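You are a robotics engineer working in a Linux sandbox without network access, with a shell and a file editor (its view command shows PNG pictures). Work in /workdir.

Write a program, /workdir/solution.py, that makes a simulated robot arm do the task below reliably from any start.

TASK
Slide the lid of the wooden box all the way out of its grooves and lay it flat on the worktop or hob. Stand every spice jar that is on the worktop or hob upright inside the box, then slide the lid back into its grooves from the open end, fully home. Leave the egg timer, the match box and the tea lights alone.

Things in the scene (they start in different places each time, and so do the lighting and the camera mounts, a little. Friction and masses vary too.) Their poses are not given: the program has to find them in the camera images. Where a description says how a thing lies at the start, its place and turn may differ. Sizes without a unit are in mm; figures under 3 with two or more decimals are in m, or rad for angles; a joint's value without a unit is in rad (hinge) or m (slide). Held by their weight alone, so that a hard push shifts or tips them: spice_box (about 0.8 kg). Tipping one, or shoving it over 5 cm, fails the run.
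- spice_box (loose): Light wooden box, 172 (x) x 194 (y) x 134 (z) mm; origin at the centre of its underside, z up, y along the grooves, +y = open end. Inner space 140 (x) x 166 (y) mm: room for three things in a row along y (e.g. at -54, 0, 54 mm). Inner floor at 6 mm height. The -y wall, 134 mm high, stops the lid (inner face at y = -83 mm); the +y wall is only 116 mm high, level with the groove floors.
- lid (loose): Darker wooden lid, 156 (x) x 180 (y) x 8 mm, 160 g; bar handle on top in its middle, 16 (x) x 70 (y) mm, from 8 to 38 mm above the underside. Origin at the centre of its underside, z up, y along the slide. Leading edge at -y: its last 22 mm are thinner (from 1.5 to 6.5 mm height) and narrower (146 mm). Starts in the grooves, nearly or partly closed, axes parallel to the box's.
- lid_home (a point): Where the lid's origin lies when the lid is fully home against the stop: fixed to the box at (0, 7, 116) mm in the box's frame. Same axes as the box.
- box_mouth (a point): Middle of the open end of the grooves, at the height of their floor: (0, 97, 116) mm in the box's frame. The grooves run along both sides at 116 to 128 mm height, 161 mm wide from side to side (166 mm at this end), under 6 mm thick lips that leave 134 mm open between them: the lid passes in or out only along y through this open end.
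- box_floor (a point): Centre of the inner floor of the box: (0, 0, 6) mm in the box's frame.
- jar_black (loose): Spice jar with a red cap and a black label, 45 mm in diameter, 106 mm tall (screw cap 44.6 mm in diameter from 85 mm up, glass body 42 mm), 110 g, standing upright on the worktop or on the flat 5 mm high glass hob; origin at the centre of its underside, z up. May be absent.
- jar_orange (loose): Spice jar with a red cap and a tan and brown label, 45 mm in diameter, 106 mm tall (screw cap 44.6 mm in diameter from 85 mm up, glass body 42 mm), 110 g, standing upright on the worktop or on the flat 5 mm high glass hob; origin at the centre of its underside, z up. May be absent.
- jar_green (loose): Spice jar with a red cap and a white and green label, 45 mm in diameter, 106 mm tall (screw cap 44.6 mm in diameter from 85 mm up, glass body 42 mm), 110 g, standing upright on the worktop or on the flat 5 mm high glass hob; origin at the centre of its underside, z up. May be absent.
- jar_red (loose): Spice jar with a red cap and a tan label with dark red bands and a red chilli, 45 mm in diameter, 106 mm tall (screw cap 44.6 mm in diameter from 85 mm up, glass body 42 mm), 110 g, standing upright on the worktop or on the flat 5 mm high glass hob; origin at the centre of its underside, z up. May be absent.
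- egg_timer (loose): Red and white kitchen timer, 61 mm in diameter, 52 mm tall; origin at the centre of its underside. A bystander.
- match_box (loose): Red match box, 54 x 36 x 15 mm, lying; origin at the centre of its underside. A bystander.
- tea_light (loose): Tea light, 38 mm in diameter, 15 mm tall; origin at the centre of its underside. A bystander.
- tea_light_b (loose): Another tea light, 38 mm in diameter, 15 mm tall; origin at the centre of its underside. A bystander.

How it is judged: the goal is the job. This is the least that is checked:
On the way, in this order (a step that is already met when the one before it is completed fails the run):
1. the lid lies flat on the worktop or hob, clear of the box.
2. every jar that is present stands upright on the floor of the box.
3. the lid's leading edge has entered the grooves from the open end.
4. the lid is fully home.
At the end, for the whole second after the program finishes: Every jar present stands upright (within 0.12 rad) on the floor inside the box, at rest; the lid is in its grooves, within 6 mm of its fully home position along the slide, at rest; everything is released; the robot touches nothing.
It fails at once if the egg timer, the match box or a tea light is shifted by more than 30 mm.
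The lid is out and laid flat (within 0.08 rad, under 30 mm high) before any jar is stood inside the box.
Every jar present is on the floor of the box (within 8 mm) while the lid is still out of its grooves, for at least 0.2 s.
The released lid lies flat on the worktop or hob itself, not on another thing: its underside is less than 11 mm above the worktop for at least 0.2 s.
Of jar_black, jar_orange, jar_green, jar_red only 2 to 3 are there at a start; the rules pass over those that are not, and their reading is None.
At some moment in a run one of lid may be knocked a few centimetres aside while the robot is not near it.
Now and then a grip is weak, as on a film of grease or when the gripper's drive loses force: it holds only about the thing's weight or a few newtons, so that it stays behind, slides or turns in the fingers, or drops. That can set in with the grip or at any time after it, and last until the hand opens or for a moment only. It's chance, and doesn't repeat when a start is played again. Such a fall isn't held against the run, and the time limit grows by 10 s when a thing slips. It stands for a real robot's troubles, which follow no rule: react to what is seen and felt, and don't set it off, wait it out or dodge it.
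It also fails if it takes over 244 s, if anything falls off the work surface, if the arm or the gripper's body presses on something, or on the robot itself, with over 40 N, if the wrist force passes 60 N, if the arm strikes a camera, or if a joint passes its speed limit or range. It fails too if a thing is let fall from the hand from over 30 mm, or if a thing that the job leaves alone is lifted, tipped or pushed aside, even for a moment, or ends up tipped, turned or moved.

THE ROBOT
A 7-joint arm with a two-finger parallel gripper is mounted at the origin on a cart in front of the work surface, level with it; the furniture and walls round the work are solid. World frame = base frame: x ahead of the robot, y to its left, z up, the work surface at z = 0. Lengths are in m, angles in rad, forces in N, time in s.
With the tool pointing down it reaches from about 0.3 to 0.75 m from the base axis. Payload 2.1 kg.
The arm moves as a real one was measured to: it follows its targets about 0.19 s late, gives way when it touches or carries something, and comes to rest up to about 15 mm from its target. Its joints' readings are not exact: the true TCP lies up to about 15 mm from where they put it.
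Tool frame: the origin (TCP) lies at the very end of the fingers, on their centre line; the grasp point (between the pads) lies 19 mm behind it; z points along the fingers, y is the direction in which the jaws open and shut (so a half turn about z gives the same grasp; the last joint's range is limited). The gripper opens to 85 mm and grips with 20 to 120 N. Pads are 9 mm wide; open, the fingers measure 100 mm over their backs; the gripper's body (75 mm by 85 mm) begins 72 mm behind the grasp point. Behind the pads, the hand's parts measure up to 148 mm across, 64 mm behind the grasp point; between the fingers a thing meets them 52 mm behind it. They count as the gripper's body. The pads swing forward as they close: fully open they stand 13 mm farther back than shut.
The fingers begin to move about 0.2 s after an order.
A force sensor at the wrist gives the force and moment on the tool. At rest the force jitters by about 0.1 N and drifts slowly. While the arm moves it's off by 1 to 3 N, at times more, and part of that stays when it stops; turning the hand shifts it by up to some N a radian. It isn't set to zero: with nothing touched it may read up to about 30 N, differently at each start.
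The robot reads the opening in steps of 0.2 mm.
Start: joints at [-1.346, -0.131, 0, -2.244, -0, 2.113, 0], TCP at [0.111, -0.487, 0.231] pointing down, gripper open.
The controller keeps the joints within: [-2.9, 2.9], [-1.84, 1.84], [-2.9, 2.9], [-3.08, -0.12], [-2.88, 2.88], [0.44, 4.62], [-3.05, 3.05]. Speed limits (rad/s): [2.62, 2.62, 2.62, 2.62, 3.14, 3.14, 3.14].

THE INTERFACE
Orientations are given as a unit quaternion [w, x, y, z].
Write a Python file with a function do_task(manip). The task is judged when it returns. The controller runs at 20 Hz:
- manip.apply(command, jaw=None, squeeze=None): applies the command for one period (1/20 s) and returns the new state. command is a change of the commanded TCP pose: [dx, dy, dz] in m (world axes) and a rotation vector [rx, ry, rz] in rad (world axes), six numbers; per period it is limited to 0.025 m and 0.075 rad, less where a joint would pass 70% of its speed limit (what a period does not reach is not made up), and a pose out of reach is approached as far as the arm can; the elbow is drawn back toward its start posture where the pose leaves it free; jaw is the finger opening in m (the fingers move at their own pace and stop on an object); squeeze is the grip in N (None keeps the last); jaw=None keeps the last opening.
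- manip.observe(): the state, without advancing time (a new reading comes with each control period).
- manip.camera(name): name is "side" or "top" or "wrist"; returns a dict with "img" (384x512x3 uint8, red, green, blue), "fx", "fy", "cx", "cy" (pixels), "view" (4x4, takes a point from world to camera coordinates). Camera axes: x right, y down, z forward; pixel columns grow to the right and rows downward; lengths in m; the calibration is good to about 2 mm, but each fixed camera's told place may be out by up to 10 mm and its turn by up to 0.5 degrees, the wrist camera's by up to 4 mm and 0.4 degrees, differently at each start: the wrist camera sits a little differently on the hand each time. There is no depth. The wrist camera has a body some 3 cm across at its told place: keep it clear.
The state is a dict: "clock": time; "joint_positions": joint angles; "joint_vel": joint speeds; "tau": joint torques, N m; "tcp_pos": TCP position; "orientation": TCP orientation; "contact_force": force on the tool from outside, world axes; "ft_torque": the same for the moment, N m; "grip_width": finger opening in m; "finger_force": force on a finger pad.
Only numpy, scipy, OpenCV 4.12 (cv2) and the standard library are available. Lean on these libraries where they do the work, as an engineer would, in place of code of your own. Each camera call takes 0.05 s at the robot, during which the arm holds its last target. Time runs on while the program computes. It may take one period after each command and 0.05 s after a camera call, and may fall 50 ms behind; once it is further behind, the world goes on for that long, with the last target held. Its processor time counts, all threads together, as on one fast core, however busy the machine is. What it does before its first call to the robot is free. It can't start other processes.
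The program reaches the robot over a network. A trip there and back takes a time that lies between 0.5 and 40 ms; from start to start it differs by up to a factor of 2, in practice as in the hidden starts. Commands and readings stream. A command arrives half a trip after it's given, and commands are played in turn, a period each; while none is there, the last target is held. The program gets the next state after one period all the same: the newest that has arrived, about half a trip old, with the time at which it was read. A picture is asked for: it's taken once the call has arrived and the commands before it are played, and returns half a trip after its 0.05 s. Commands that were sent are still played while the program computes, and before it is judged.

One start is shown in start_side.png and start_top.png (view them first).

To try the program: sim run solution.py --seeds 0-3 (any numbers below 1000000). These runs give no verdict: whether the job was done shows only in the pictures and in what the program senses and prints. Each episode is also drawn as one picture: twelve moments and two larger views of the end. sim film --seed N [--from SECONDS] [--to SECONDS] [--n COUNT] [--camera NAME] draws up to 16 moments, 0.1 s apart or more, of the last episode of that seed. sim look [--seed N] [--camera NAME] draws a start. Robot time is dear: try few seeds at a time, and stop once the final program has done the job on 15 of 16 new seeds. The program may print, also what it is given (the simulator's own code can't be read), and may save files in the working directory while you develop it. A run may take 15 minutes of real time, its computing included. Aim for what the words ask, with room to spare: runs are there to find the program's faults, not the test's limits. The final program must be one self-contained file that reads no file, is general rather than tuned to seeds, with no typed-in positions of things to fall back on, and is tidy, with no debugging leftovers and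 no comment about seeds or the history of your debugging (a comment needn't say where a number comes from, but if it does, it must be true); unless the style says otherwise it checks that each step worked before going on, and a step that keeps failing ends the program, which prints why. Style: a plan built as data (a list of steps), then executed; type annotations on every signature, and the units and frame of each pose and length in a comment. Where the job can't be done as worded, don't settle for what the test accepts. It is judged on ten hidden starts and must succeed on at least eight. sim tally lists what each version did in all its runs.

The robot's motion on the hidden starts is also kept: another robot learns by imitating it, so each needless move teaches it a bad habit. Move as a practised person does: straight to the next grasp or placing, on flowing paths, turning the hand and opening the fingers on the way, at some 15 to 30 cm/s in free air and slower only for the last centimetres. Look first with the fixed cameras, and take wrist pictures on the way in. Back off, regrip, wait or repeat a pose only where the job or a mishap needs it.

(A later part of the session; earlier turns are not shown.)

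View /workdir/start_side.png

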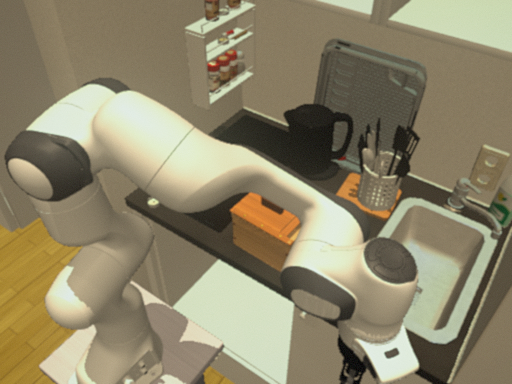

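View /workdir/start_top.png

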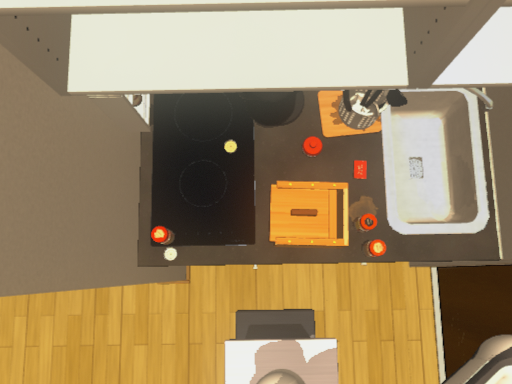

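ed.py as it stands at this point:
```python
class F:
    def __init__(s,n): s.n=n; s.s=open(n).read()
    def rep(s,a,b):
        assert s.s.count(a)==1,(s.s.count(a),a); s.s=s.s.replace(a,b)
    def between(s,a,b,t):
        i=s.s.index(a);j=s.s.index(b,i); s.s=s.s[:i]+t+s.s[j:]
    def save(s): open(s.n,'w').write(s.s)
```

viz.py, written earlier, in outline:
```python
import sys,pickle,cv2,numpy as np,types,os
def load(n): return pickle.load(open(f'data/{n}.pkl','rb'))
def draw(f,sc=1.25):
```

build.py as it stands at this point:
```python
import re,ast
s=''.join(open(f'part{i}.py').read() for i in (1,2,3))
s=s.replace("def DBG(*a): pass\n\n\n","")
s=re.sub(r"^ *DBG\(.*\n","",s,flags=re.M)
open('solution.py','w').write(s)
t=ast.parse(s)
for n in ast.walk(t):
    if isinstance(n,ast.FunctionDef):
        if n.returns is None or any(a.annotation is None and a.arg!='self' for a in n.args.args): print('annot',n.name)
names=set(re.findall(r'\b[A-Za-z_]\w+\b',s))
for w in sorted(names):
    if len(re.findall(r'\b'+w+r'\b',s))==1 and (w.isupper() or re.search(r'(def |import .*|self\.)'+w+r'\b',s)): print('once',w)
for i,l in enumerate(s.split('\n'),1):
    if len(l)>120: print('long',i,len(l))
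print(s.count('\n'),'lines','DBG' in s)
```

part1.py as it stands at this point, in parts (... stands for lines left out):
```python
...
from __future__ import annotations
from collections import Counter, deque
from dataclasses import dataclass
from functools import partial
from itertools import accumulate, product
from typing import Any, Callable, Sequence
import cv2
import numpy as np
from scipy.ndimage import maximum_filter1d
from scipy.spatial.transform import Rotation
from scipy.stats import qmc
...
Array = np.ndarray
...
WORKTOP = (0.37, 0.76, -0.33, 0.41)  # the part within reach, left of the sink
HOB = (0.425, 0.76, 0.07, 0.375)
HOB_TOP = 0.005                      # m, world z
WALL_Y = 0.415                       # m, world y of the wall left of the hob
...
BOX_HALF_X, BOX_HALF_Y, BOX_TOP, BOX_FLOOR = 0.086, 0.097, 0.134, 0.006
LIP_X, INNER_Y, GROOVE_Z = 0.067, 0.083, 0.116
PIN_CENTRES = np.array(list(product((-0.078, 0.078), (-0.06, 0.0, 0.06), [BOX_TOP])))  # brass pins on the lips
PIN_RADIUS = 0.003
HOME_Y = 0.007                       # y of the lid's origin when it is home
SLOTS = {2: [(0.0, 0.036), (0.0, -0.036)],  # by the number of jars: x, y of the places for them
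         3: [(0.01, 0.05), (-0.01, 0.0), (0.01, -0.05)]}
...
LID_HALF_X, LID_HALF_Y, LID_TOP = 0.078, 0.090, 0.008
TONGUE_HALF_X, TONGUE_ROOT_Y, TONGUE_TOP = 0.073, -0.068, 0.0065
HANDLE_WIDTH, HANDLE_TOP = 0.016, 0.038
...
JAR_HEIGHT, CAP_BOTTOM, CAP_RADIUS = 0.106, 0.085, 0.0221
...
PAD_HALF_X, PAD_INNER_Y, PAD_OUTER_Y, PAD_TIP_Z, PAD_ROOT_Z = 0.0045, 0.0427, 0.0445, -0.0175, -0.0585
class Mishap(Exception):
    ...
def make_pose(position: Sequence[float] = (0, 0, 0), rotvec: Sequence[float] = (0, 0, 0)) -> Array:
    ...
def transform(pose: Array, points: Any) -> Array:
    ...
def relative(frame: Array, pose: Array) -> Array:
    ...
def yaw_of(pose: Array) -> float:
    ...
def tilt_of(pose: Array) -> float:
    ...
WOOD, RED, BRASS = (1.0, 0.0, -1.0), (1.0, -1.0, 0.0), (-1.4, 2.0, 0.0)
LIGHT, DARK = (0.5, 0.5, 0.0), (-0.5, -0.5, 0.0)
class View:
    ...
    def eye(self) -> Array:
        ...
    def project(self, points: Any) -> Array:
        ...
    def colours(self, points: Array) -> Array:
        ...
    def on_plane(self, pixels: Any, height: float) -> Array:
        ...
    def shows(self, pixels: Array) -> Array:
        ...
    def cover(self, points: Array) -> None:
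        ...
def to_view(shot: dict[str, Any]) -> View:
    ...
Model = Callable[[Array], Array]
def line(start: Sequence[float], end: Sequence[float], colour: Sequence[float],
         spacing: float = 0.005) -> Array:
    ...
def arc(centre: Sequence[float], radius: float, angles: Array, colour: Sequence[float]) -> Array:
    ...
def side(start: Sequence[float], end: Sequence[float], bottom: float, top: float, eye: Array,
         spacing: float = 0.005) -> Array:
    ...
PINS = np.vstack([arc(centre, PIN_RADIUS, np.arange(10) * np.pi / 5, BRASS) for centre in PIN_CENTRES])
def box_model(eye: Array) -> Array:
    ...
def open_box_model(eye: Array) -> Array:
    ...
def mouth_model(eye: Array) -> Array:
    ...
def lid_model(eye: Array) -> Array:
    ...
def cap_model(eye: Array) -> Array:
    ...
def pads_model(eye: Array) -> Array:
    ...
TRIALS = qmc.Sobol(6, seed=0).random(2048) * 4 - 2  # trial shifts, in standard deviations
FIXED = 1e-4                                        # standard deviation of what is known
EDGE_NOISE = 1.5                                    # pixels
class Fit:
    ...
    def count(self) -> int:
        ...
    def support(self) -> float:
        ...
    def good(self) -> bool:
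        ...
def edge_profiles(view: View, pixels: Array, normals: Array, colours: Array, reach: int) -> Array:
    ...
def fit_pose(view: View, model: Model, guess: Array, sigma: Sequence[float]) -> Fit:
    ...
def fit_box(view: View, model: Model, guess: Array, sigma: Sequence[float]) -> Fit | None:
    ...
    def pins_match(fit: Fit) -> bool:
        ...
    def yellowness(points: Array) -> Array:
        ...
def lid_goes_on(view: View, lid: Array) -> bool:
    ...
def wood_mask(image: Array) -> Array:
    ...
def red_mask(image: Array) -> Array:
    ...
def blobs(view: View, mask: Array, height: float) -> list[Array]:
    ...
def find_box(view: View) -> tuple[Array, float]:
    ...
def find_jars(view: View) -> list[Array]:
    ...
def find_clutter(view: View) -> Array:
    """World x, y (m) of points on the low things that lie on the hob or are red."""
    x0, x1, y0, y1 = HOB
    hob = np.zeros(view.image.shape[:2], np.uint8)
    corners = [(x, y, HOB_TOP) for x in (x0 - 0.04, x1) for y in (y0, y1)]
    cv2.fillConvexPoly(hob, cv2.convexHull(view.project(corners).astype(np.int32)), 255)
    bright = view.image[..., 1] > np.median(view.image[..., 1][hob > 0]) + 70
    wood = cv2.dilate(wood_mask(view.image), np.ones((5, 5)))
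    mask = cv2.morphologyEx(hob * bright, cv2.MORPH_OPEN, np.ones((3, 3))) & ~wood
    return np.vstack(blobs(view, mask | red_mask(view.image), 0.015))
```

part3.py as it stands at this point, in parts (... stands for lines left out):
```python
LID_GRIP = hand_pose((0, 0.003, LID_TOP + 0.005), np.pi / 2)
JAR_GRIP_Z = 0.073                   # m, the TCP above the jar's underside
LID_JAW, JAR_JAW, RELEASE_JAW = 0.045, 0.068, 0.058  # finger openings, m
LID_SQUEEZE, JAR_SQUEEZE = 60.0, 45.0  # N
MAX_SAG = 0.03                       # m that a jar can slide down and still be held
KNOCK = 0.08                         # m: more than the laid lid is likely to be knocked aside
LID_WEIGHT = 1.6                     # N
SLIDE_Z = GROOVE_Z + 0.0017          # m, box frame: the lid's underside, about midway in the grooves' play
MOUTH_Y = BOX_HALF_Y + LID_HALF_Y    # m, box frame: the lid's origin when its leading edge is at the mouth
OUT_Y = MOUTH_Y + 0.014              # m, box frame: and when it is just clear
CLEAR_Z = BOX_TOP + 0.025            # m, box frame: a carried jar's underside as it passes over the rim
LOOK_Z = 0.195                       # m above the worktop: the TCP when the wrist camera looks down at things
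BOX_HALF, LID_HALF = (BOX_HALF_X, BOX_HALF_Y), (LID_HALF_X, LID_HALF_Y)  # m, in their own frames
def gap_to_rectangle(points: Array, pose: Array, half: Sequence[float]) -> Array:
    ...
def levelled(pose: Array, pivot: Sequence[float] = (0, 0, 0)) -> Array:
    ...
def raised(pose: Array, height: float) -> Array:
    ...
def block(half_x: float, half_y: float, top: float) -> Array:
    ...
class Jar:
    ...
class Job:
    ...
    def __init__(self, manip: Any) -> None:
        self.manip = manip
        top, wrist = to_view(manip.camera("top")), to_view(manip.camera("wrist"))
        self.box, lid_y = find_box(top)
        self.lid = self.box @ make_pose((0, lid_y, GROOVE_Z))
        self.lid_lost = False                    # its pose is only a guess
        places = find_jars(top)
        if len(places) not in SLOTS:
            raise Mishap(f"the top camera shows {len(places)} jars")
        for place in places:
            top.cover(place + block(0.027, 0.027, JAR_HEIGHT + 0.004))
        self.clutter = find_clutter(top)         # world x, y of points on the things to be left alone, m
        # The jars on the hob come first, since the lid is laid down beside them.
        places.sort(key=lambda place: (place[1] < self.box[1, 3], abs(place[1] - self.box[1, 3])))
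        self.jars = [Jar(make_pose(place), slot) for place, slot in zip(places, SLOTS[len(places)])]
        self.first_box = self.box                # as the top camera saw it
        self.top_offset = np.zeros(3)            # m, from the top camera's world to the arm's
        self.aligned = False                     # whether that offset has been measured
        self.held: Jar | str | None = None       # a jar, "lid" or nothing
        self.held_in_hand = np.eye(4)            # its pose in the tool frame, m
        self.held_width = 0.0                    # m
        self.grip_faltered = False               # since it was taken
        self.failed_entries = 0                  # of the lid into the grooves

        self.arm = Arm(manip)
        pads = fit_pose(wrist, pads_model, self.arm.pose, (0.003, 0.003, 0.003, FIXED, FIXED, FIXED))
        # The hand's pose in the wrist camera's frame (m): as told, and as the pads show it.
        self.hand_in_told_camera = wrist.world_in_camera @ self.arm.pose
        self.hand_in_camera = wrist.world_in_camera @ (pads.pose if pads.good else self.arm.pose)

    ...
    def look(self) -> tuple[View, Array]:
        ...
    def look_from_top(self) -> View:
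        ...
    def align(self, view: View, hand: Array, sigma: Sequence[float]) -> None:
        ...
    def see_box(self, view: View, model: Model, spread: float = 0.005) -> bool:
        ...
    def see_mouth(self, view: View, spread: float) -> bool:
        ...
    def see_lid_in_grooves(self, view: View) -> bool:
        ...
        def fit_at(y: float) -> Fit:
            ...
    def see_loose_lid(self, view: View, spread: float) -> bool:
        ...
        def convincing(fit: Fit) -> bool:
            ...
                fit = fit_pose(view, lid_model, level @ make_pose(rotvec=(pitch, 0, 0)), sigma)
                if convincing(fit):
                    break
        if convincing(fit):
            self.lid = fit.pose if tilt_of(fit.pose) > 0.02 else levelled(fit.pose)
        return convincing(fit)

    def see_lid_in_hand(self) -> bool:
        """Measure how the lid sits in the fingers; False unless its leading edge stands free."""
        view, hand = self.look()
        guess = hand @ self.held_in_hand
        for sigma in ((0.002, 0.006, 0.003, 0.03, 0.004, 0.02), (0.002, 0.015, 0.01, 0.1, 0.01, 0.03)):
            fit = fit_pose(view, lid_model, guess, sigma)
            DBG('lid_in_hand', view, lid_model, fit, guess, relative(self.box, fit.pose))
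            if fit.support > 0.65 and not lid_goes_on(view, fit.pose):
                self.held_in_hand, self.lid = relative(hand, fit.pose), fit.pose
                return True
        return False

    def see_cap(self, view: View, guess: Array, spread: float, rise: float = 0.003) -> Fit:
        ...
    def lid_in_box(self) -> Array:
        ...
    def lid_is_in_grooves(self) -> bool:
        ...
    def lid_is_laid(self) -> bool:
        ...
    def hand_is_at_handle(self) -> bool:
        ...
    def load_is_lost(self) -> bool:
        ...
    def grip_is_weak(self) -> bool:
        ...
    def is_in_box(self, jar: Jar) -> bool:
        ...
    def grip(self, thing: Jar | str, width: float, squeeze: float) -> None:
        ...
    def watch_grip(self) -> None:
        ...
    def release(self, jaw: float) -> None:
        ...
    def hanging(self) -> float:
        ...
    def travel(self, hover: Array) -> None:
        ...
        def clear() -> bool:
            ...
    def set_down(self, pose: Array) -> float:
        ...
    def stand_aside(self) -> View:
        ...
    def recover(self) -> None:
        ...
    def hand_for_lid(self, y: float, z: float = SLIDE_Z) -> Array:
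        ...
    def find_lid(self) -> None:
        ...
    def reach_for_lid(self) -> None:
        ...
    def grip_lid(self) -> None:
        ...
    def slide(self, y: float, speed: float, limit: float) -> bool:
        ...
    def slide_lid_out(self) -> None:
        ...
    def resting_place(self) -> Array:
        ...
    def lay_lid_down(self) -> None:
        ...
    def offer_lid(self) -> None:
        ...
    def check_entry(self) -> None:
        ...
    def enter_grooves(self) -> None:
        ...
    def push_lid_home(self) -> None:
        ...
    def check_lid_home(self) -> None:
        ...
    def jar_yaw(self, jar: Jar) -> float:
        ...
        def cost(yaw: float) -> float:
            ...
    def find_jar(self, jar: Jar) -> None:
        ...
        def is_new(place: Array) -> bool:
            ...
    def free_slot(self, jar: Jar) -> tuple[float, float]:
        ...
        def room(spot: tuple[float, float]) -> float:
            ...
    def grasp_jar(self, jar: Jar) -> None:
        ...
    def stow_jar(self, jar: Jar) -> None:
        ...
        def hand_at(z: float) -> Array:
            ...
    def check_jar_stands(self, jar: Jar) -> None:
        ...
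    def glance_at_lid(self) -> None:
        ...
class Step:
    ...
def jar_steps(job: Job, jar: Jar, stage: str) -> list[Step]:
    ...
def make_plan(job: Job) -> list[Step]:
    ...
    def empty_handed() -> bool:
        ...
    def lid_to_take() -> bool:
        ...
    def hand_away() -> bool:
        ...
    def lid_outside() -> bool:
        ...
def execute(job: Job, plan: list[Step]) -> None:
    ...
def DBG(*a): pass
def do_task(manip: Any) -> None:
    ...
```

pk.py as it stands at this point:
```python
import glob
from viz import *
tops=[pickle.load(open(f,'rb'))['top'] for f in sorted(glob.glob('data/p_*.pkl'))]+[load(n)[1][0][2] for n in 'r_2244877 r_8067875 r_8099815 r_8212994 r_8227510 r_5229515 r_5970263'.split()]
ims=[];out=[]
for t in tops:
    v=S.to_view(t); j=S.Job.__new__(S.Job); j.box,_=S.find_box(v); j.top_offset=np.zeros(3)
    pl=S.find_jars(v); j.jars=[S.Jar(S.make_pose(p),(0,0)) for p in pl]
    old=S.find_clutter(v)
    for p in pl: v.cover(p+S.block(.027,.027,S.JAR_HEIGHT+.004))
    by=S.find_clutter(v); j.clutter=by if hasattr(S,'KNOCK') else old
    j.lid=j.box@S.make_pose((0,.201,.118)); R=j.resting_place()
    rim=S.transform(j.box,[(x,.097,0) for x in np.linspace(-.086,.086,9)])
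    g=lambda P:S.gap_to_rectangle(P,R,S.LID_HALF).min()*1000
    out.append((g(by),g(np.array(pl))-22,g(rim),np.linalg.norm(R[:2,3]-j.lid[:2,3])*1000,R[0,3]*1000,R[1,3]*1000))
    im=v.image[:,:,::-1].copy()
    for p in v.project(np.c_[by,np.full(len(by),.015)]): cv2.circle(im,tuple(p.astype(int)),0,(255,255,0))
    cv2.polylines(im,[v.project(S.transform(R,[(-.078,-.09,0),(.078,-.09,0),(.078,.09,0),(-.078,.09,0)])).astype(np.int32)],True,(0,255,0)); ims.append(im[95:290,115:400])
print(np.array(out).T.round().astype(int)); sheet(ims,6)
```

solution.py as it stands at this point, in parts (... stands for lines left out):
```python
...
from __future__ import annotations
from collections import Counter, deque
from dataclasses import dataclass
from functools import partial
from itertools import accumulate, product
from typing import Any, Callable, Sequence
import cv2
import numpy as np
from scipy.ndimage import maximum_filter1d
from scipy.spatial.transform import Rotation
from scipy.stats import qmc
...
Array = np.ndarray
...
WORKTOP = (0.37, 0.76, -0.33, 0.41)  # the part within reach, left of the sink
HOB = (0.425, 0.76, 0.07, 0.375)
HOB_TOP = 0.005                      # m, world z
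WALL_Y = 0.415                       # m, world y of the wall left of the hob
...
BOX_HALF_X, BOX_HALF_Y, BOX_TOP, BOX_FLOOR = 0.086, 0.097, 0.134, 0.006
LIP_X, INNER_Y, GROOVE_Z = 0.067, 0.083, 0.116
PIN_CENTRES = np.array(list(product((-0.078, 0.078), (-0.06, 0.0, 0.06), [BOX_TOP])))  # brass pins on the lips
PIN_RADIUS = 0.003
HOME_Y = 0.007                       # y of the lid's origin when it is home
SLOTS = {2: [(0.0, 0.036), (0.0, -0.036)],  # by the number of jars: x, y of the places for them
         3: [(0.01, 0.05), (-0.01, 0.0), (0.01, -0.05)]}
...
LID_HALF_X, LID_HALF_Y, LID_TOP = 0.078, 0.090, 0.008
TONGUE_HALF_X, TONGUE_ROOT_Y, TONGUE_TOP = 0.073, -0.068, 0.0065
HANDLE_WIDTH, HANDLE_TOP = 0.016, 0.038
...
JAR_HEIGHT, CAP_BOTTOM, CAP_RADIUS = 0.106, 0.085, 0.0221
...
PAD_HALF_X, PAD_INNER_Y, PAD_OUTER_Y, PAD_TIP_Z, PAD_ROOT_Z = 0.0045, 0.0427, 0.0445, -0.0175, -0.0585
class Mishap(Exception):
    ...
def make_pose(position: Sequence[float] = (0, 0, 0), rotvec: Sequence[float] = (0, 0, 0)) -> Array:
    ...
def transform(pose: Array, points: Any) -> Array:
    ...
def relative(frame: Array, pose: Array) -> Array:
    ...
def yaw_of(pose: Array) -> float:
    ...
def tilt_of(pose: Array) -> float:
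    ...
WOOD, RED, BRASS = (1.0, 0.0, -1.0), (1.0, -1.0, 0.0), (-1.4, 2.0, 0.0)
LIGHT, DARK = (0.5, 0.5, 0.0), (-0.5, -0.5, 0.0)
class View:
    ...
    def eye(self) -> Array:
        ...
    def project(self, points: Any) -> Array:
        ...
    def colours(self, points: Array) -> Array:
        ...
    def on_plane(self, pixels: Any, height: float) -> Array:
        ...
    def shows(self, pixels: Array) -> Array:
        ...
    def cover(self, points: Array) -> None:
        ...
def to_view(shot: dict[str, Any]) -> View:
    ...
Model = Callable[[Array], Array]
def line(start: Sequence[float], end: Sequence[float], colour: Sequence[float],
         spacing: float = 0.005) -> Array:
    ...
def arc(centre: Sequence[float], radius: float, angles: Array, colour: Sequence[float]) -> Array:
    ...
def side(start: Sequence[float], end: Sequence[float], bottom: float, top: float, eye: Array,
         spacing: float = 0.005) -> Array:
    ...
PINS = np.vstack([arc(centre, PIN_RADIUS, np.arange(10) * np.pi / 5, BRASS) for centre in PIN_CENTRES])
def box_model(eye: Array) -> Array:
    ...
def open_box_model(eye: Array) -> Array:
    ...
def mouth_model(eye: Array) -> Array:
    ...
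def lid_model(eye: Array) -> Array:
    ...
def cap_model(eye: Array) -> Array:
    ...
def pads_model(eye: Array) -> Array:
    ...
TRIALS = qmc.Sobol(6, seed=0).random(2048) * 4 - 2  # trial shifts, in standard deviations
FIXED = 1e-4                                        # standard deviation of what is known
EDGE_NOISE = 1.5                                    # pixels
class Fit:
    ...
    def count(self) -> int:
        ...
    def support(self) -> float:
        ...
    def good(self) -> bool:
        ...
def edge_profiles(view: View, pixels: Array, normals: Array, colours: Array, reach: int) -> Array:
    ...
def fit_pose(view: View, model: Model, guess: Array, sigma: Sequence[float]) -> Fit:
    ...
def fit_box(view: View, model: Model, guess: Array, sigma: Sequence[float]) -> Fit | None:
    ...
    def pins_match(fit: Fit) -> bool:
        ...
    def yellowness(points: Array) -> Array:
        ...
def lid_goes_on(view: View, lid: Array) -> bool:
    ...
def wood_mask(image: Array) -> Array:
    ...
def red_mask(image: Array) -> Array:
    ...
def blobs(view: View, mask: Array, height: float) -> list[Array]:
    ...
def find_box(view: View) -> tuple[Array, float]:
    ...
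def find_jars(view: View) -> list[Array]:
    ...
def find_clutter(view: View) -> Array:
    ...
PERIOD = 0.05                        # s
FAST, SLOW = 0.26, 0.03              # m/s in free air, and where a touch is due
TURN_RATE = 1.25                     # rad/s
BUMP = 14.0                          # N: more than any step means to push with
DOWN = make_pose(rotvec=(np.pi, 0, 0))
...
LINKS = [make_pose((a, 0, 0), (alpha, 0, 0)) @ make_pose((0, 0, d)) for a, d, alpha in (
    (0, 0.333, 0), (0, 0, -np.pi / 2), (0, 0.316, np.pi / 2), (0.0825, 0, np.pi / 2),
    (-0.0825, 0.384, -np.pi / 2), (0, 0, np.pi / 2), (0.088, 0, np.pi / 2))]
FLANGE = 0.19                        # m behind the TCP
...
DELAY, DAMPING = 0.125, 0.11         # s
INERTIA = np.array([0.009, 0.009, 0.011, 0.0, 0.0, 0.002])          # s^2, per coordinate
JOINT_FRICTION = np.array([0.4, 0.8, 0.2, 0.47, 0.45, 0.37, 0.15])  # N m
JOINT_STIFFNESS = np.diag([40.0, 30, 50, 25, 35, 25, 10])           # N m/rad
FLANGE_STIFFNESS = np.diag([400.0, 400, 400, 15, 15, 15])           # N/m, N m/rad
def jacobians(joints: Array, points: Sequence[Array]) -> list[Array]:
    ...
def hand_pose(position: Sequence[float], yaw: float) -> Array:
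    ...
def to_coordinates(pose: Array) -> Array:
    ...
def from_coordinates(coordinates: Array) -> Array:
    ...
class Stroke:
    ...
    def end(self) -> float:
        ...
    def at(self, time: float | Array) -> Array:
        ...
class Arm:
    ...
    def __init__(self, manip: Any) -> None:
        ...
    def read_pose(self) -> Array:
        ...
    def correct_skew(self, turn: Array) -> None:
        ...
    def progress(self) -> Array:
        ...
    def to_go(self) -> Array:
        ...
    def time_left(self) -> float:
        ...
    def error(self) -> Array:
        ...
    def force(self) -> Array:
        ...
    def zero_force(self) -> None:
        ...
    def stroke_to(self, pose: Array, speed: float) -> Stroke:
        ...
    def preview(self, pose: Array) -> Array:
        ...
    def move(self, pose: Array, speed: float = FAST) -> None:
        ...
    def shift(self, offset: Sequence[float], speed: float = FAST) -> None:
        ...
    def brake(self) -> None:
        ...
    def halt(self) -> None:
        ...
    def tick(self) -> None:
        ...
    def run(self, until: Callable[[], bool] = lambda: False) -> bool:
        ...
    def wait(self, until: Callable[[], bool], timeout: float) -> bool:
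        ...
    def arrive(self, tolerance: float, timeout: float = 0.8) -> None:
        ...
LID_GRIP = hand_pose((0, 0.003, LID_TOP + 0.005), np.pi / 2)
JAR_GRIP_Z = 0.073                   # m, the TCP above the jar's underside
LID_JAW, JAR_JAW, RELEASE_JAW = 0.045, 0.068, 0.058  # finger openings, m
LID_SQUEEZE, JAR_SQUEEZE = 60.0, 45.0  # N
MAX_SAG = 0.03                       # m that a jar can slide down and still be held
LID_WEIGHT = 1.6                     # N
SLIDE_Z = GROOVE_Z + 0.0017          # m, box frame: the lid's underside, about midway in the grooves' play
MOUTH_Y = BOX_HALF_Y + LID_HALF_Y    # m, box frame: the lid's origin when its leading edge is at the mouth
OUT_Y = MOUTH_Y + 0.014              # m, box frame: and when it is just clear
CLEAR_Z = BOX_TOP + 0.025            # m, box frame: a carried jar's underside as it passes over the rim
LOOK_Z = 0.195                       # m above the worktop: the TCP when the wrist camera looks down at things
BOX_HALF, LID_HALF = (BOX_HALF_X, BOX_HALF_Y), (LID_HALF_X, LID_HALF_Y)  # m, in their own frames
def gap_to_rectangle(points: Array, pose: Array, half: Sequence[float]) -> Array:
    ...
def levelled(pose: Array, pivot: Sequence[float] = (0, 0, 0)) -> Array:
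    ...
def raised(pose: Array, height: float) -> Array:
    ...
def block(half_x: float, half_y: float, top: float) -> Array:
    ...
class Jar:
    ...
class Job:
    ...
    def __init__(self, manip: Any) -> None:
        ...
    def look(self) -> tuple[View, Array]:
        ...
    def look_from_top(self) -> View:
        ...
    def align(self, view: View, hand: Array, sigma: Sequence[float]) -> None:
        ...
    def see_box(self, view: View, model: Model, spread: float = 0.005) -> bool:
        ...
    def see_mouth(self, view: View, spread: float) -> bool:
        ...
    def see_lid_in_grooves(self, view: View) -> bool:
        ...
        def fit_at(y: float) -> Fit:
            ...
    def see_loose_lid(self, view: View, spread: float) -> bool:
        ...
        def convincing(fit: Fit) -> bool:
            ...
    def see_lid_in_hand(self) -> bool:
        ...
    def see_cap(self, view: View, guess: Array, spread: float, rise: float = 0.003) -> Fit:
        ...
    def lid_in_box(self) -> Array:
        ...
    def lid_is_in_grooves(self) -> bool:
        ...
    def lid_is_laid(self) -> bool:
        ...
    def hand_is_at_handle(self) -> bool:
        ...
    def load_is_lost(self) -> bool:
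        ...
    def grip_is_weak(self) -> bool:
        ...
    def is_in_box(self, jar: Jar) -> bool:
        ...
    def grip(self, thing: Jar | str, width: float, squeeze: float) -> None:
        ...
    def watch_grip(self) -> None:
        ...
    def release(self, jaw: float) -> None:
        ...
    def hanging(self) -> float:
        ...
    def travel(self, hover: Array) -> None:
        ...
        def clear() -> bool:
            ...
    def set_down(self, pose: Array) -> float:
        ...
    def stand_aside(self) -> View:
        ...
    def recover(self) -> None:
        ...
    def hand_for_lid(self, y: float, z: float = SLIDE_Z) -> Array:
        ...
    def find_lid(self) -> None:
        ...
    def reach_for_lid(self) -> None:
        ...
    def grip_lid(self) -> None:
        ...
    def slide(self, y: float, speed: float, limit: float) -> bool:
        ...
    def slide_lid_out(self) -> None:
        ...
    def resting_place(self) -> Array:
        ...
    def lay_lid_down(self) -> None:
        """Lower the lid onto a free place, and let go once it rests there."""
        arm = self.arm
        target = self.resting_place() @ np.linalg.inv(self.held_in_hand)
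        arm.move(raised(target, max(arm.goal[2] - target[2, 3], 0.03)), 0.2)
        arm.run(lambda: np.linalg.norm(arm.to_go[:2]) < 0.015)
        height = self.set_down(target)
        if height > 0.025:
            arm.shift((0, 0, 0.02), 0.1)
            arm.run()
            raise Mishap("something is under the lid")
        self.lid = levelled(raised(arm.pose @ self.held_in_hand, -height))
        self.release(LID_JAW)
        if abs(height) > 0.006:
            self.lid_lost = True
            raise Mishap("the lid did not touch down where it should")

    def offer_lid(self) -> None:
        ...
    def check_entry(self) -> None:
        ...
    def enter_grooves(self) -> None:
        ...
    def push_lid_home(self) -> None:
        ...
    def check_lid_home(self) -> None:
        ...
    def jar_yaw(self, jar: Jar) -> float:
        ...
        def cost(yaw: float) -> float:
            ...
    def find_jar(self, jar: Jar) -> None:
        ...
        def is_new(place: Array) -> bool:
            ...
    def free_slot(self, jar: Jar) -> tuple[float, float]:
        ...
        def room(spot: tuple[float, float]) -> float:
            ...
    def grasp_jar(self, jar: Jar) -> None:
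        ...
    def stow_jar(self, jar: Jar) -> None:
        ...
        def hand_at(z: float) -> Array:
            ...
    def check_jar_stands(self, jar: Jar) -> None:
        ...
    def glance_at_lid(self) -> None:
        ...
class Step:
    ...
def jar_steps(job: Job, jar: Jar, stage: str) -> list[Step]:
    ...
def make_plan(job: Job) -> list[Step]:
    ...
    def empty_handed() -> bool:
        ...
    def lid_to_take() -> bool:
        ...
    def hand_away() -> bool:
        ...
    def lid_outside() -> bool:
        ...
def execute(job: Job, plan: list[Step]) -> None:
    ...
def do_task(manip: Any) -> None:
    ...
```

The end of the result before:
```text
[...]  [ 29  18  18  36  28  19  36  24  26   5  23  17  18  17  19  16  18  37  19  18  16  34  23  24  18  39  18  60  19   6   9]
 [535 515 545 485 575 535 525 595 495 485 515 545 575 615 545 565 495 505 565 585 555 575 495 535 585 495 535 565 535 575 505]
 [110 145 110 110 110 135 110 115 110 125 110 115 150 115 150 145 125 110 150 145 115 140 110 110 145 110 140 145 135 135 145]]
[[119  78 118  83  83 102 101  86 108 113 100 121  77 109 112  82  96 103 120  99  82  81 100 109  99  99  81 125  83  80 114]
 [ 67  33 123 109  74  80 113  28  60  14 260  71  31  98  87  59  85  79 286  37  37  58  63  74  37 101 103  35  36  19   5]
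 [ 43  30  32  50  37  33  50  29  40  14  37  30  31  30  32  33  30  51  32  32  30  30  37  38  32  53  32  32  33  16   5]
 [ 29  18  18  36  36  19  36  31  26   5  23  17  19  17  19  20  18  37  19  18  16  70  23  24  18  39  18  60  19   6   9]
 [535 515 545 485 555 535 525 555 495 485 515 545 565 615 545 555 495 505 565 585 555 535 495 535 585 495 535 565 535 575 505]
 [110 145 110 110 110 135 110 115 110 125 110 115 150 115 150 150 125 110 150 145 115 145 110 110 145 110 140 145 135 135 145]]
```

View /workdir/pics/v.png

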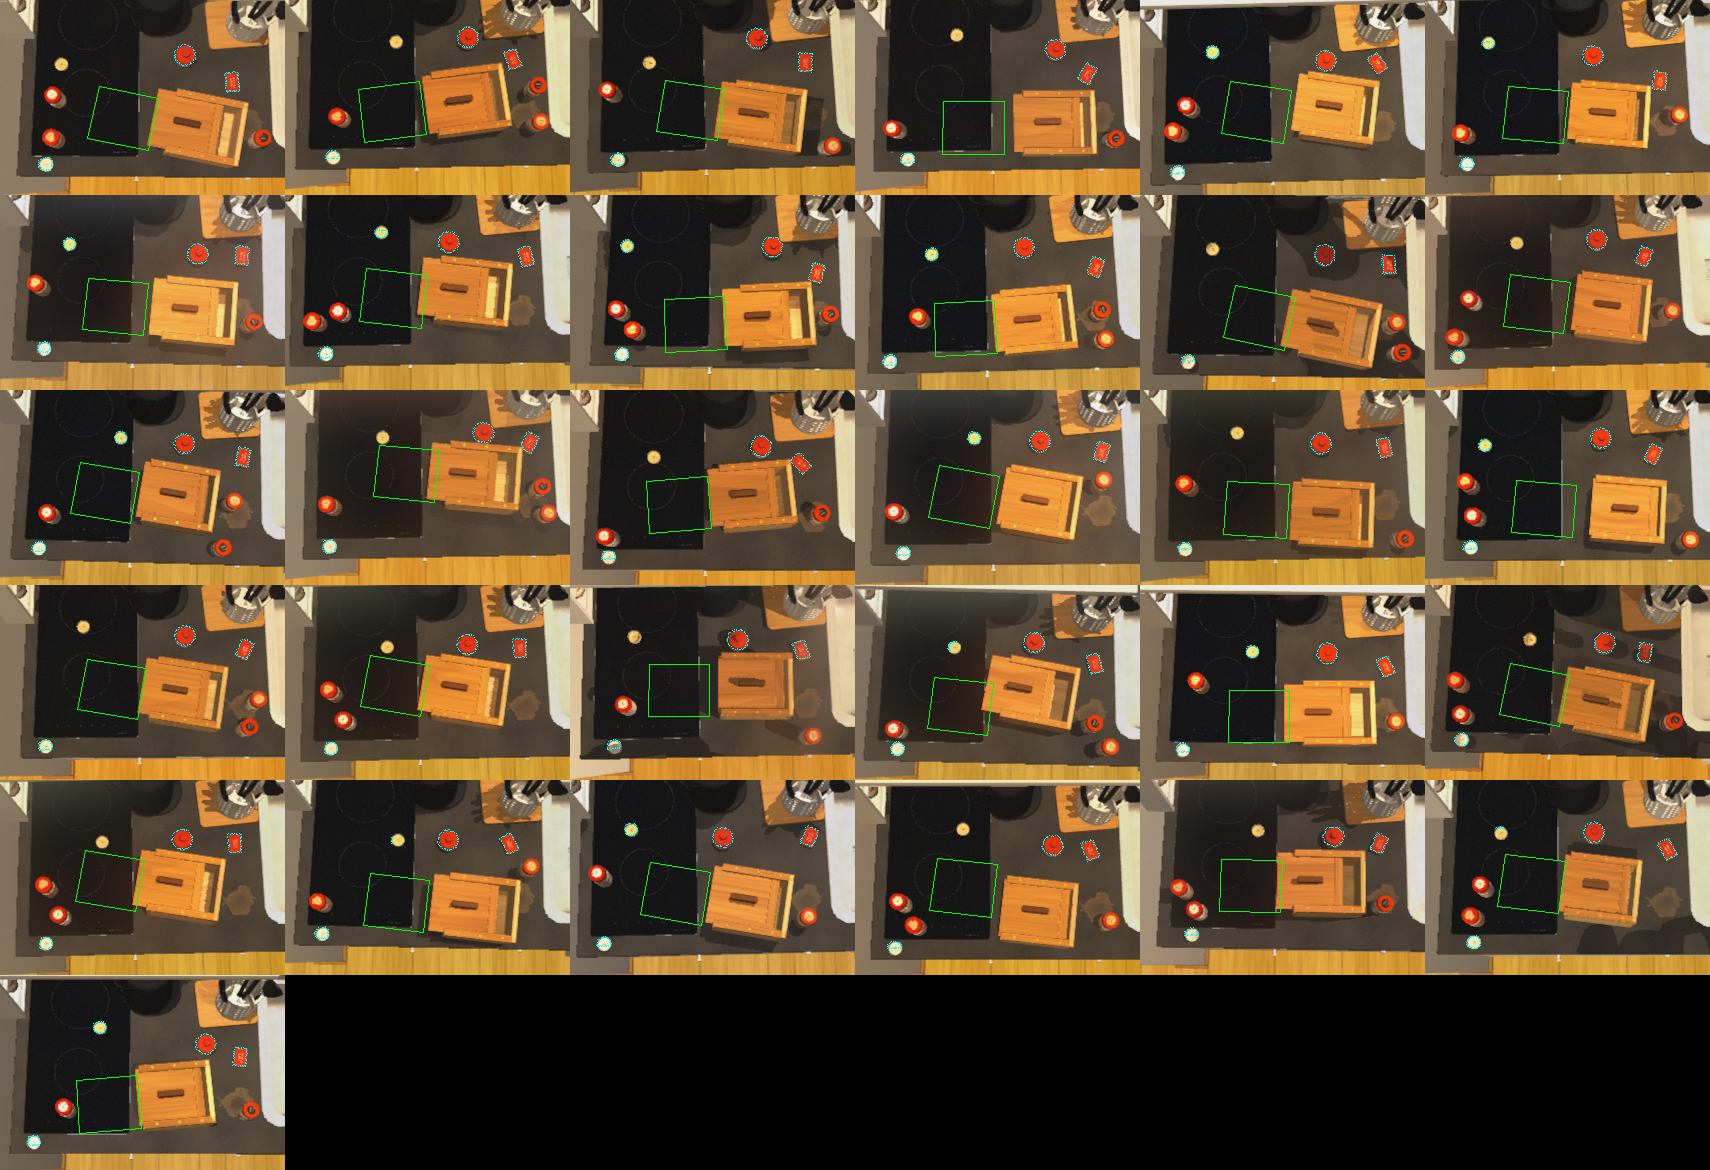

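```bash
cd /workdir; python3 - <<'E'
from ed import F
f=F('part1.py')
f.rep('''    wood = cv2.dilate(wood_mask(view.image), np.ones((5, 5)))
    mask = cv2.morphologyEx(hob * bright, cv2.MORPH_OPEN, np.ones((3, 3))) & ~wood
''','''    mask = cv2.morphologyEx(hob * bright, cv2.MORPH_OPEN, np.ones((3, 3)))
''')
f.rep('''    """World x, y (m) of points on the low things that lie on the hob or are red."""''','''    """World x, y (m) of points on whatever lies on the hob or is red, and is not marked as hidden."""''')
f.save()
f=F('part3.py')
f.rep('''        for place in places:
''','''        top.cover(transform(self.box, block(BOX_HALF_X + 0.006, BOX_HALF_Y + 0.006, BOX_TOP)))
        top.cover(transform(self.lid, block(LID_HALF_X + 0.006, LID_HALF_Y + 0.01, LID_TOP)))
        for place in places:
''')
f.save()
s=open('pk.py').read()
s=s.replace("j.box,_=S.find_box(v)","j.box,ly=S.find_box(v)").replace("    old=S.find_clutter(v)\n","    old=0; v.cover(S.transform(j.box,S.block(.092,.103,.134))); v.cover(S.transform(j.box@S.make_pose((0,ly,.116)),S.block(.084,.1,.008)))\n")
s=s.replace("ims=[];out=[]","""class L: pass
ims=[];out=[]""").replace("cv2.circle(im,tuple(p.astype(int)),0,(255,255,0))","cv2.circle(im,tuple(p.astype(int)),1,(255,0,255))")
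open('pk.py','w').write(s)
E
python3 pk.py; python3 - <<'E'
import os; os.chdir('/workdir'); import sys; sys.path.insert(0,'.')
from viz import *
for n in ('r_5970263','r_5229515','r_7643841'):
    log,pics,fits,marks=load(n)
    jar=[f for f in fits if f[0]=='jar'][1][7]; box=[f for f in fits if f[0]=='mouth'][0][7]
    i=[i for i,m in marks if m=='grasp it'][0]; st=log[i][0]
    hand=S.make_pose(st['tcp_pos'],S.Rotation.from_quat(st['orientation'],scalar_first=True).as_rotvec())@log[i][6]
    lh=[f for f in fits if f[0]=='lid_in_hand'][0]
    lid=S.levelled(hand@np.linalg.inv(S.LID_GRIP))
    rim=S.transform(box,[(x,.097,0) for x in np.linspace(-.086,.086,9)])
    print(n,S.gap_to_rectangle(jar[:3,3],lid,S.LID_HALF)*1000-22,S.gap_to_rectangle(rim,lid,S.LID_HALF).min()*1000)
E
```

View /workdir/pics/v.png

```text
[[112  78  87  83  83 102 101  86 108 113 100  81  77  81  80  82  96 103  82  83  83  79 100  84  83  94  81  80  77  75 114]
 [ 67  33 125 109  74  80 113  28  60  14 260  71  31  91  84  59  85  79 286  20  37  58  63  74  20 101 103  31  35  17   5]
 [ 43  30  30  50  37  33  50  29  40  14  37  30  31  31  35  33  30  51  32  21  30  30  37  34  21  53  32  42  33  18   5]
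 [ 29  18  42  36  36  19  36  31  26   5  23  17  19  67  31  20  18  37  19  64  20  70  23  29  64  39  18  63  20  26   9]
 [535 515 505 485 555 535 525 555 495 485 515 545 565 545 515 555 495 505 565 525 545 535 495 515 525 495 535 565 525 545 505]
 [110 145 115 110 110 135 110 115 110 125 110 115 150 125 150 150 125 110 150 150 115 145 110 110 150 110 140 155 135 140 145]]
Traceback (most recent call last):
  File "<stdin>", line 5, in <module>
IndexError: list index out of range
```

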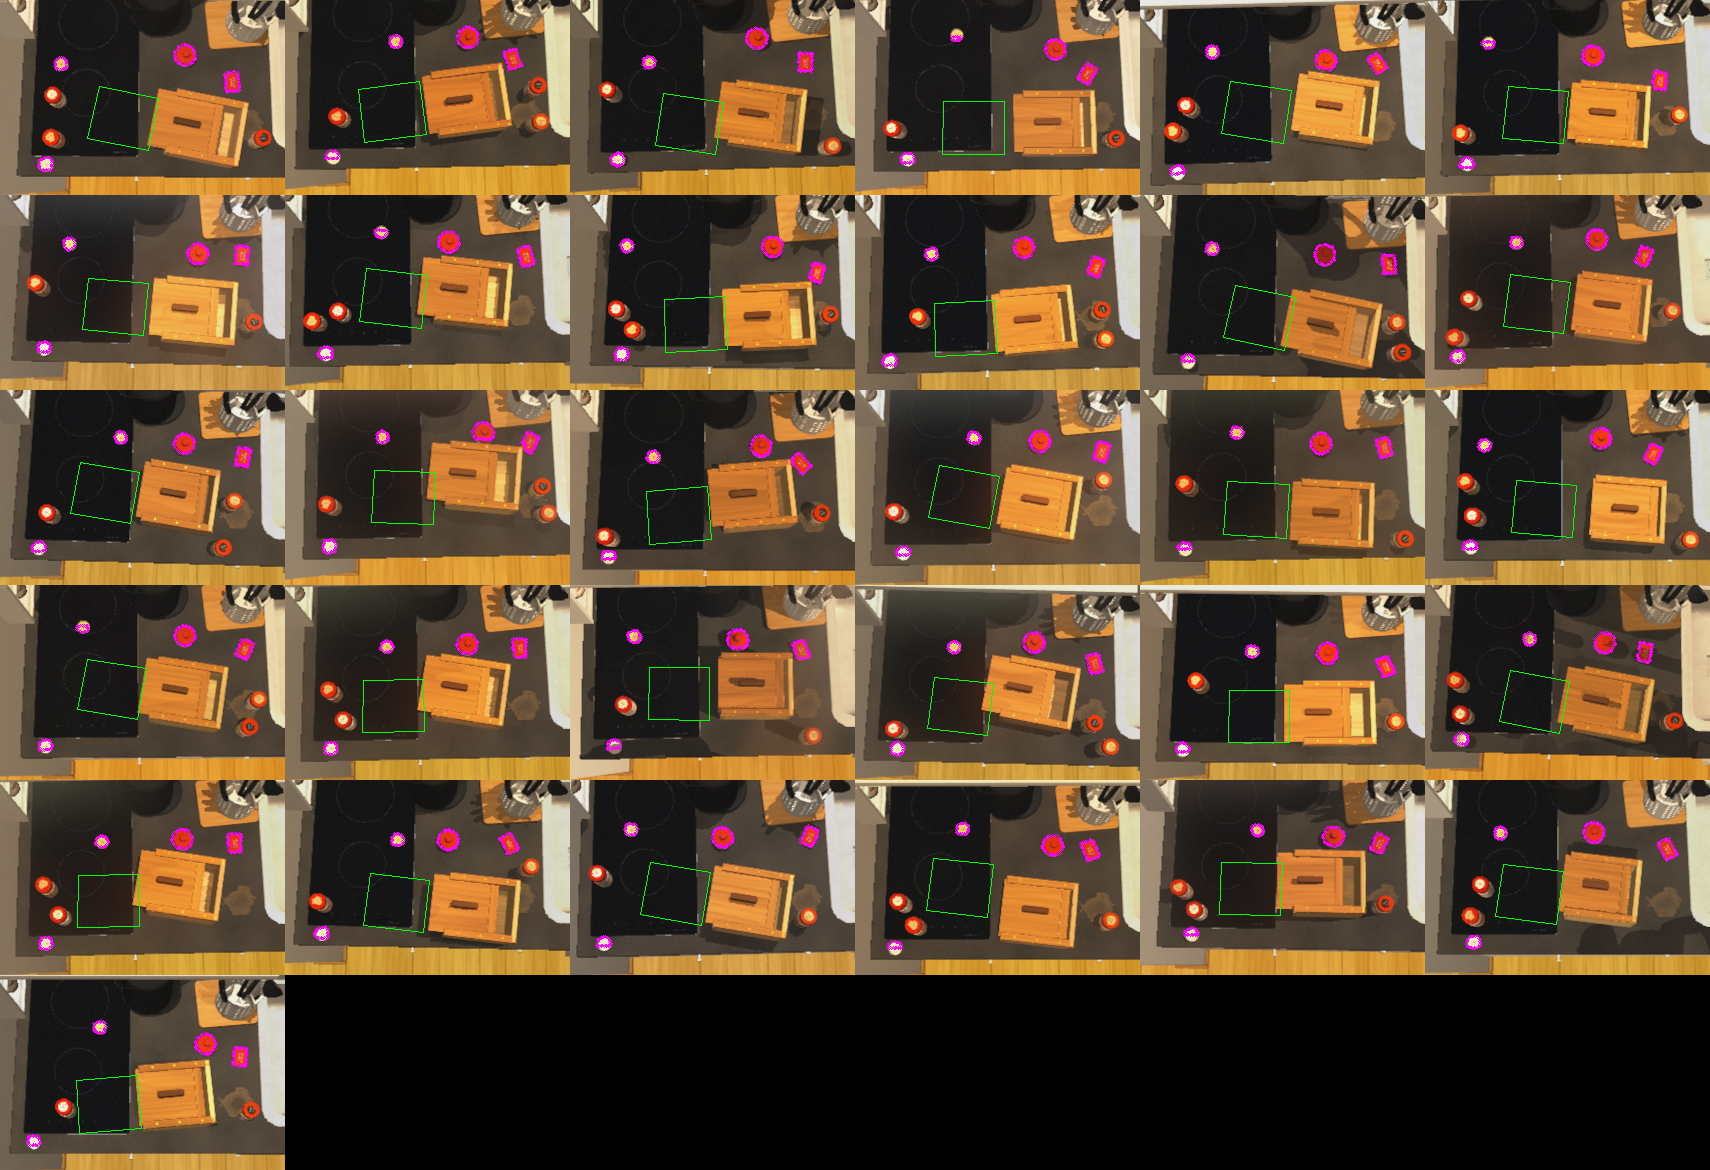

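```bash
cd /workdir; python3 - <<'E'
from ed import F
f=F('part3.py')
f.rep('''        target = self.resting_place() @ np.linalg.inv(self.held_in_hand)
        arm.move(raised(target, max(arm.goal[2] - target[2, 3], 0.03)), 0.2)
        arm.run(lambda: np.linalg.norm(arm.to_go[:2]) < 0.015)
''','''        place = self.resting_place()
        target = place @ np.linalg.inv(self.held_in_hand)
        room = min(gap_to_rectangle(jar.pose[:3, 3], place, LID_HALF) for jar in self.jars) - CAP_RADIUS  # m
        arm.move(raised(target, max(arm.goal[2] - target[2, 3], 0.03)), 0.2)
        arm.run(lambda: np.linalg.norm(arm.to_go[:2]) < min(0.015, room / 3))
''')
f.save()
E
python3 build.py | tail -3; md5sum solution.py; (sim run solution.py --seeds 19; sim run solution.py --seeds 103) 2>&1 | grep -v 'printed' | sed 's/(forces.*limit)//'; sim tally | tail -1; sed -n '/^    def __init__(self, manip: Any) -> None:/,+22p' solution.py | tail -24;  sed -n '/def resting_place/,$p' solution.py | head -150
```

```text
once do_task
once numpy
1401 lines False
906ac25cfc6c745c9c763a5635a90b0f  solution.py
seed 19: ran (34.34 s)
  peaks : {'wrist_N': 5.39, 'joint_speed': 0.24}
    opening the box, slide the lid out: the grip is weak
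    Done: 2 jars stand in the box and the lid is home.
seed 19 drawn, picture: /workdir/pics/film_97_19.png
1 run
seed 103: ran (12.96 s, 0.05 s of it while the program computed)
  peaks : {'wrist_N': 9.56, 'joint_speed': 0.25}
    opening the box, lay the lid down: something is under the lid
    opening the box, lay the lid down: something is under the lid
    opening the box, lay the lid down: something is under the lid
    opening the box, lay the lid down: something is under the lid
    opening the box, lay the lid down: the lid did not touch down where it should
    Gave up: 'lay the lid down' failed 5 times in opening the box: the lid did not touch down where it should.
seed 103 drawn, picture: /workdir/pics/film_98_103.png
1 run
version 14, solution.py as it stands: 2 runs, on seeds 19,103; peak wrist force 10 N, highest fall 15 mm, largest shift of a thing to be left alone 0 mm
        return make_pose(self.state["tcp_pos"], turn.as_rotvec()) @ self.skew
    def __init__(self, manip: Any) -> None:
        self.manip = manip
        top, wrist = to_view(manip.camera("top")), to_view(manip.camera("wrist"))
        self.box, lid_y = find_box(top)
        self.lid = self.box @ make_pose((0, lid_y, GROOVE_Z))
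        self.lid_lost = False                    # its pose is only a guess
        places = find_jars(top)
        if len(places) not in SLOTS:
            raise Mishap(f"the top camera shows {len(places)} jars")
        top.cover(transform(self.box, block(BOX_HALF_X + 0.006, BOX_HALF_Y + 0.006, BOX_TOP)))
        top.cover(transform(self.lid, block(LID_HALF_X + 0.006, LID_HALF_Y + 0.01, LID_TOP)))
        for place in places:
            top.cover(place + block(0.027, 0.027, JAR_HEIGHT + 0.004))
        self.clutter = find_clutter(top)         # world x, y of points on the things to be left alone, m
        # The jars on the hob come first, since the lid is laid down beside them.
        places.sort(key=lambda place: (place[1] < self.box[1, 3], abs(place[1] - self.box[1, 3])))
        self.jars = [Jar(make_pose(place), slot) for place, slot in zip(places, SLOTS[len(places)])]
        self.first_box = self.box                # as the top camera saw it
        self.top_offset = np.zeros(3)            # m, from the top camera's world to the arm's
        self.aligned = False                     # whether that offset has been measured
        self.held: Jar | str | None = None       # a jar, "lid" or nothing
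        self.held_in_hand = np.eye(4)            # its pose in the tool frame, m
        self.held_width = 0.0                    # m
    def resting_place(self) -> Array:
        """A world pose (m) for the lid, flat on the hob, near where it is and clear of everything.

        If there is room, it is so far from the things to be left alone that a knock won't send it into them.
        """
        jars = np.array([jar.pose[:2, 3] for jar in self.jars])
        rim = transform(self.box, [(x, BOX_HALF_Y, 0) for x in np.linspace(-BOX_HALF_X, BOX_HALF_X, 9)])
        things = np.vstack([jars, rim[:, :2], self.clutter])
        room = np.repeat([CAP_RADIUS + 0.03, 0.03, 0.035], [len(jars), len(rim), len(self.clutter)])
        x0, x1, y0, y1 = HOB
        spots = np.mgrid[x0 + 0.06:x1 - 0.14:0.01, y0 + 0.04:y1 - 0.12:0.005].reshape(2, -1).T + self.top_offset[:2]
        choices = []
        for yaw in (yaw_of(self.lid), yaw_of(self.lid) / 2, 0.0):
            gaps = gap_to_rectangle(things - spots[:, None], make_pose(rotvec=(0, 0, yaw)), LID_HALF)
            crowding = np.maximum(room - gaps, 0).max(axis=1)
            exposure = np.maximum(KNOCK - gaps[:, -len(self.clutter):].min(axis=1), 0)
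            detour = np.linalg.norm(spots - self.lid[:2, 3], axis=1) + 0.1 * abs(yaw - yaw_of(self.lid))
            cost = 20 * crowding + 5 * exposure + detour
            choices.append((cost.min(), *spots[cost.argmin()], yaw))
        _, x, y, yaw = min(choices)
        return make_pose((x, y, self.box[2, 3] + HOB_TOP), (0, 0, yaw))

    def lay_lid_down(self) -> None:
        """Lower the lid onto a free place, and let go once it rests there."""
        arm = self.arm
        place = self.resting_place()
        target = place @ np.linalg.inv(self.held_in_hand)
        room = min(gap_to_rectangle(jar.pose[:3, 3], place, LID_HALF) for jar in self.jars) - CAP_RADIUS  # m
        arm.move(raised(target, max(arm.goal[2] - target[2, 3], 0.03)), 0.2)
        arm.run(lambda: np.linalg.norm(arm.to_go[:2]) < min(0.015, room / 3))
        height = self.set_down(target)
        if height > 0.025:
            arm.shift((0, 0, 0.02), 0.1)
            arm.run()
            raise Mishap("something is under the lid")
        self.lid = levelled(raised(arm.pose @ self.held_in_hand, -height))
        self.release(LID_JAW)
        if abs(height) > 0.006:
            self.lid_lost = True
            raise Mishap("the lid did not touch down where it should")

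    def offer_lid(self) -> None:
        """Bring the lid before the mouth, in line with the grooves as it is seen to sit in the fingers."""
        arm = self.arm
        z = SLIDE_Z + (0.0, -0.0009, 0.0009)[self.failed_entries % 3]
        self.lid = arm.pose @ self.held_in_hand
        back = max(OUT_Y - self.lid_in_box()[1], 0) if self.lid_in_box()[2] < GROOVE_Z - 0.01 else 0.0
        arm.shift(back * self.box[:3, 1] + (0, 0, self.hand_for_lid(OUT_Y, z)[2, 3] - arm.goal[2]), 0.16)
        arm.run(lambda: arm.to_go[2] < 0.08)
        arm.move(self.hand_for_lid(OUT_Y + 0.003, z), 0.15)
        for _ in range(4):
            if arm.run(self.grip_is_weak):  # the lid would swing freely
                arm.brake()
                break
            arm.arrive(0.004)
            before = self.held_in_hand
            if not self.see_lid_in_hand():
                arm.shift(0.012 * self.box[:3, 1], 0.1)
                continue
            moved = relative(before, self.held_in_hand)
            if relative(self.lid, arm.pose)[2, 3] > HANDLE_TOP - 0.008 or tilt_of(self.held_in_hand @ DOWN) > 0.2:
                break
            if abs(transform(moved, (0, -LID_HALF_Y, 0))[2]) < 0.003 and tilt_of(moved) < 0.03:
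                arm.move(self.hand_for_lid(MOUTH_Y + 0.003, z), 0.04)
                arm.wait(lambda: relative(self.box, arm.pose @ self.held_in_hand)[1, 3] < MOUTH_Y + 0.006, 0.9)
                self.see_mouth(self.look()[0], 0.003)
                arm.move(self.hand_for_lid(MOUTH_Y, z), SLOW)
                arm.run(lambda: arm.time_left < 0.15)
                arm.wait(lambda: (np.abs(arm.error) < (0.002, 0.004, 0.001, 0.01, 0.01, 0.012)).all(), 0.8)
                return
            arm.move(self.hand_for_lid(OUT_Y + 0.003, z), 0.08)
        self.lay_lid_down()
        raise Mishap("the lid sits badly in the fingers")

    def check_entry(self) -> None:
        """Measure the box anew, since a caught lid pushes it along with hardly any force.

        Unless the lid's full thickness is inside on both sides, draw it back.
        """
        arm = self.arm
        view, hand = self.look()
        seen = self.see_mouth(view, 0.007)
        self.lid = hand @ self.held_in_hand
        shoulders = [(x, TONGUE_ROOT_Y, 0) for x in (-LID_HALF_X, LID_HALF_X)]  # m, lid frame
        if seen and transform(relative(self.box, self.lid), shoulders)[:, 1].max() < BOX_HALF_Y - 0.003:
            return
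        self.failed_entries += 1
        arm.brake()
        self.slide(OUT_Y + 0.003, 0.08, 5)
        self.lid = from_coordinates(arm.goal) @ self.held_in_hand
        if not seen or self.failed_entries % 3 == 0:
            self.lay_lid_down()
            self.travel(self.box @ hand_pose((0, 0.03, 0.25), np.pi / 2))
            arm.arrive(0.01)
            self.see_box(self.look()[0], open_box_model, 0.02)
        raise Mishap("the lid caught at the mouth")

    def enter_grooves(self) -> None:
        """Feed the leading edge in slowly, stopping at the least resistance."""
        self.arm.zero_force()
        if not self.slide(MOUTH_Y - 0.038, 0.045, 1.5):
            self.arm.wait(lambda: False, 0.1)  # if it has only brushed an edge, it slips in meanwhile
        self.check_entry()

    def push_lid_home(self) -> None:
        """Slide the lid in, slowly for the last centimetre, until the stop is felt."""
        if self.lid_in_box()[1] < HOME_Y + 0.02 or self.slide(HOME_Y + 0.008, 0.13, 3):
            self.slide(HOME_Y - 0.008, 0.025, 1.8)
        elif self.lid_in_box()[1] > BOX_HALF_Y:  # the grooves would not carry it yet
            self.check_entry()
            raise Mishap("the lid is stiff in the grooves")
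        self.arm.halt()
        self.release(LID_JAW)

    def check_lid_home(self) -> None:
        """Lift the hand away, looking at the closed box."""
        self.arm.shift((0, 0, 0.11))
        self.arm.arrive(0.01)
        view, _ = self.look()
        if not (self.see_box(view, box_model, 0.008) and self.see_lid_in_grooves(view)):
            self.lid_lost = True
            raise Mishap("the wrist camera does not show the closed box")
        if self.lid_in_box()[1] > HOME_Y + 0.003:
            raise Mishap("the lid is short of home")

    # ---- the jars

    def jar_yaw(self, jar: Jar) -> float:
        """The hand's heading (rad) for a jar: near the box's, with room beside the walls and other jars."""
        preferred = yaw_of(self.box) + np.pi / 2

        def cost(yaw: float) -> float:
            hand = hand_pose(jar.pose[:3, 3], yaw)
            fingers = transform(hand, list(product((-0.01, 0.01), (-0.052, -0.035, 0.035, 0.052), [0])))
            bulk = transform(hand, [(0.04, 0.085, 0), (0.085, 0.04, 0), (0.02, 0.072, 0), (0.02, -0.072, 0)])
            gaps = [gap_to_rectangle(fingers, self.box, BOX_HALF).min(), WALL_Y + self.top_offset[1] - bulk[:, 1].max()]
            gaps += [np.linalg.norm(fingers[:, :2] - other.pose[:2, 3], axis=1).min() - CAP_RADIUS
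                     for other in self.jars if other is not jar]
            return abs(yaw - preferred) + 100 * max(0.018 - min(gaps), 0)
        return min(preferred + np.linspace(-1.8, 1.0, 29), key=cost)

    def find_jar(self, jar: Jar) -> None:
        """Look down on where a jar was lost, and if it does not stand near there, from the top."""
        def is_new(place: Array) -> bool:
            return all(np.linalg.norm(place[:2] - other.pose[:2, 3]) > 0.03 for other in self.jars if other is not jar)

        arm = self.arm
        jar.pose = make_pose((*jar.pose[:2, 3], self.box[2, 3] + 0.004))
        self.travel(hand_pose((*jar.pose[:2, 3], self.box[2, 3] + LOOK_Z + 0.02), arm.goal[5]))
        arm.arrive(0.01)
```

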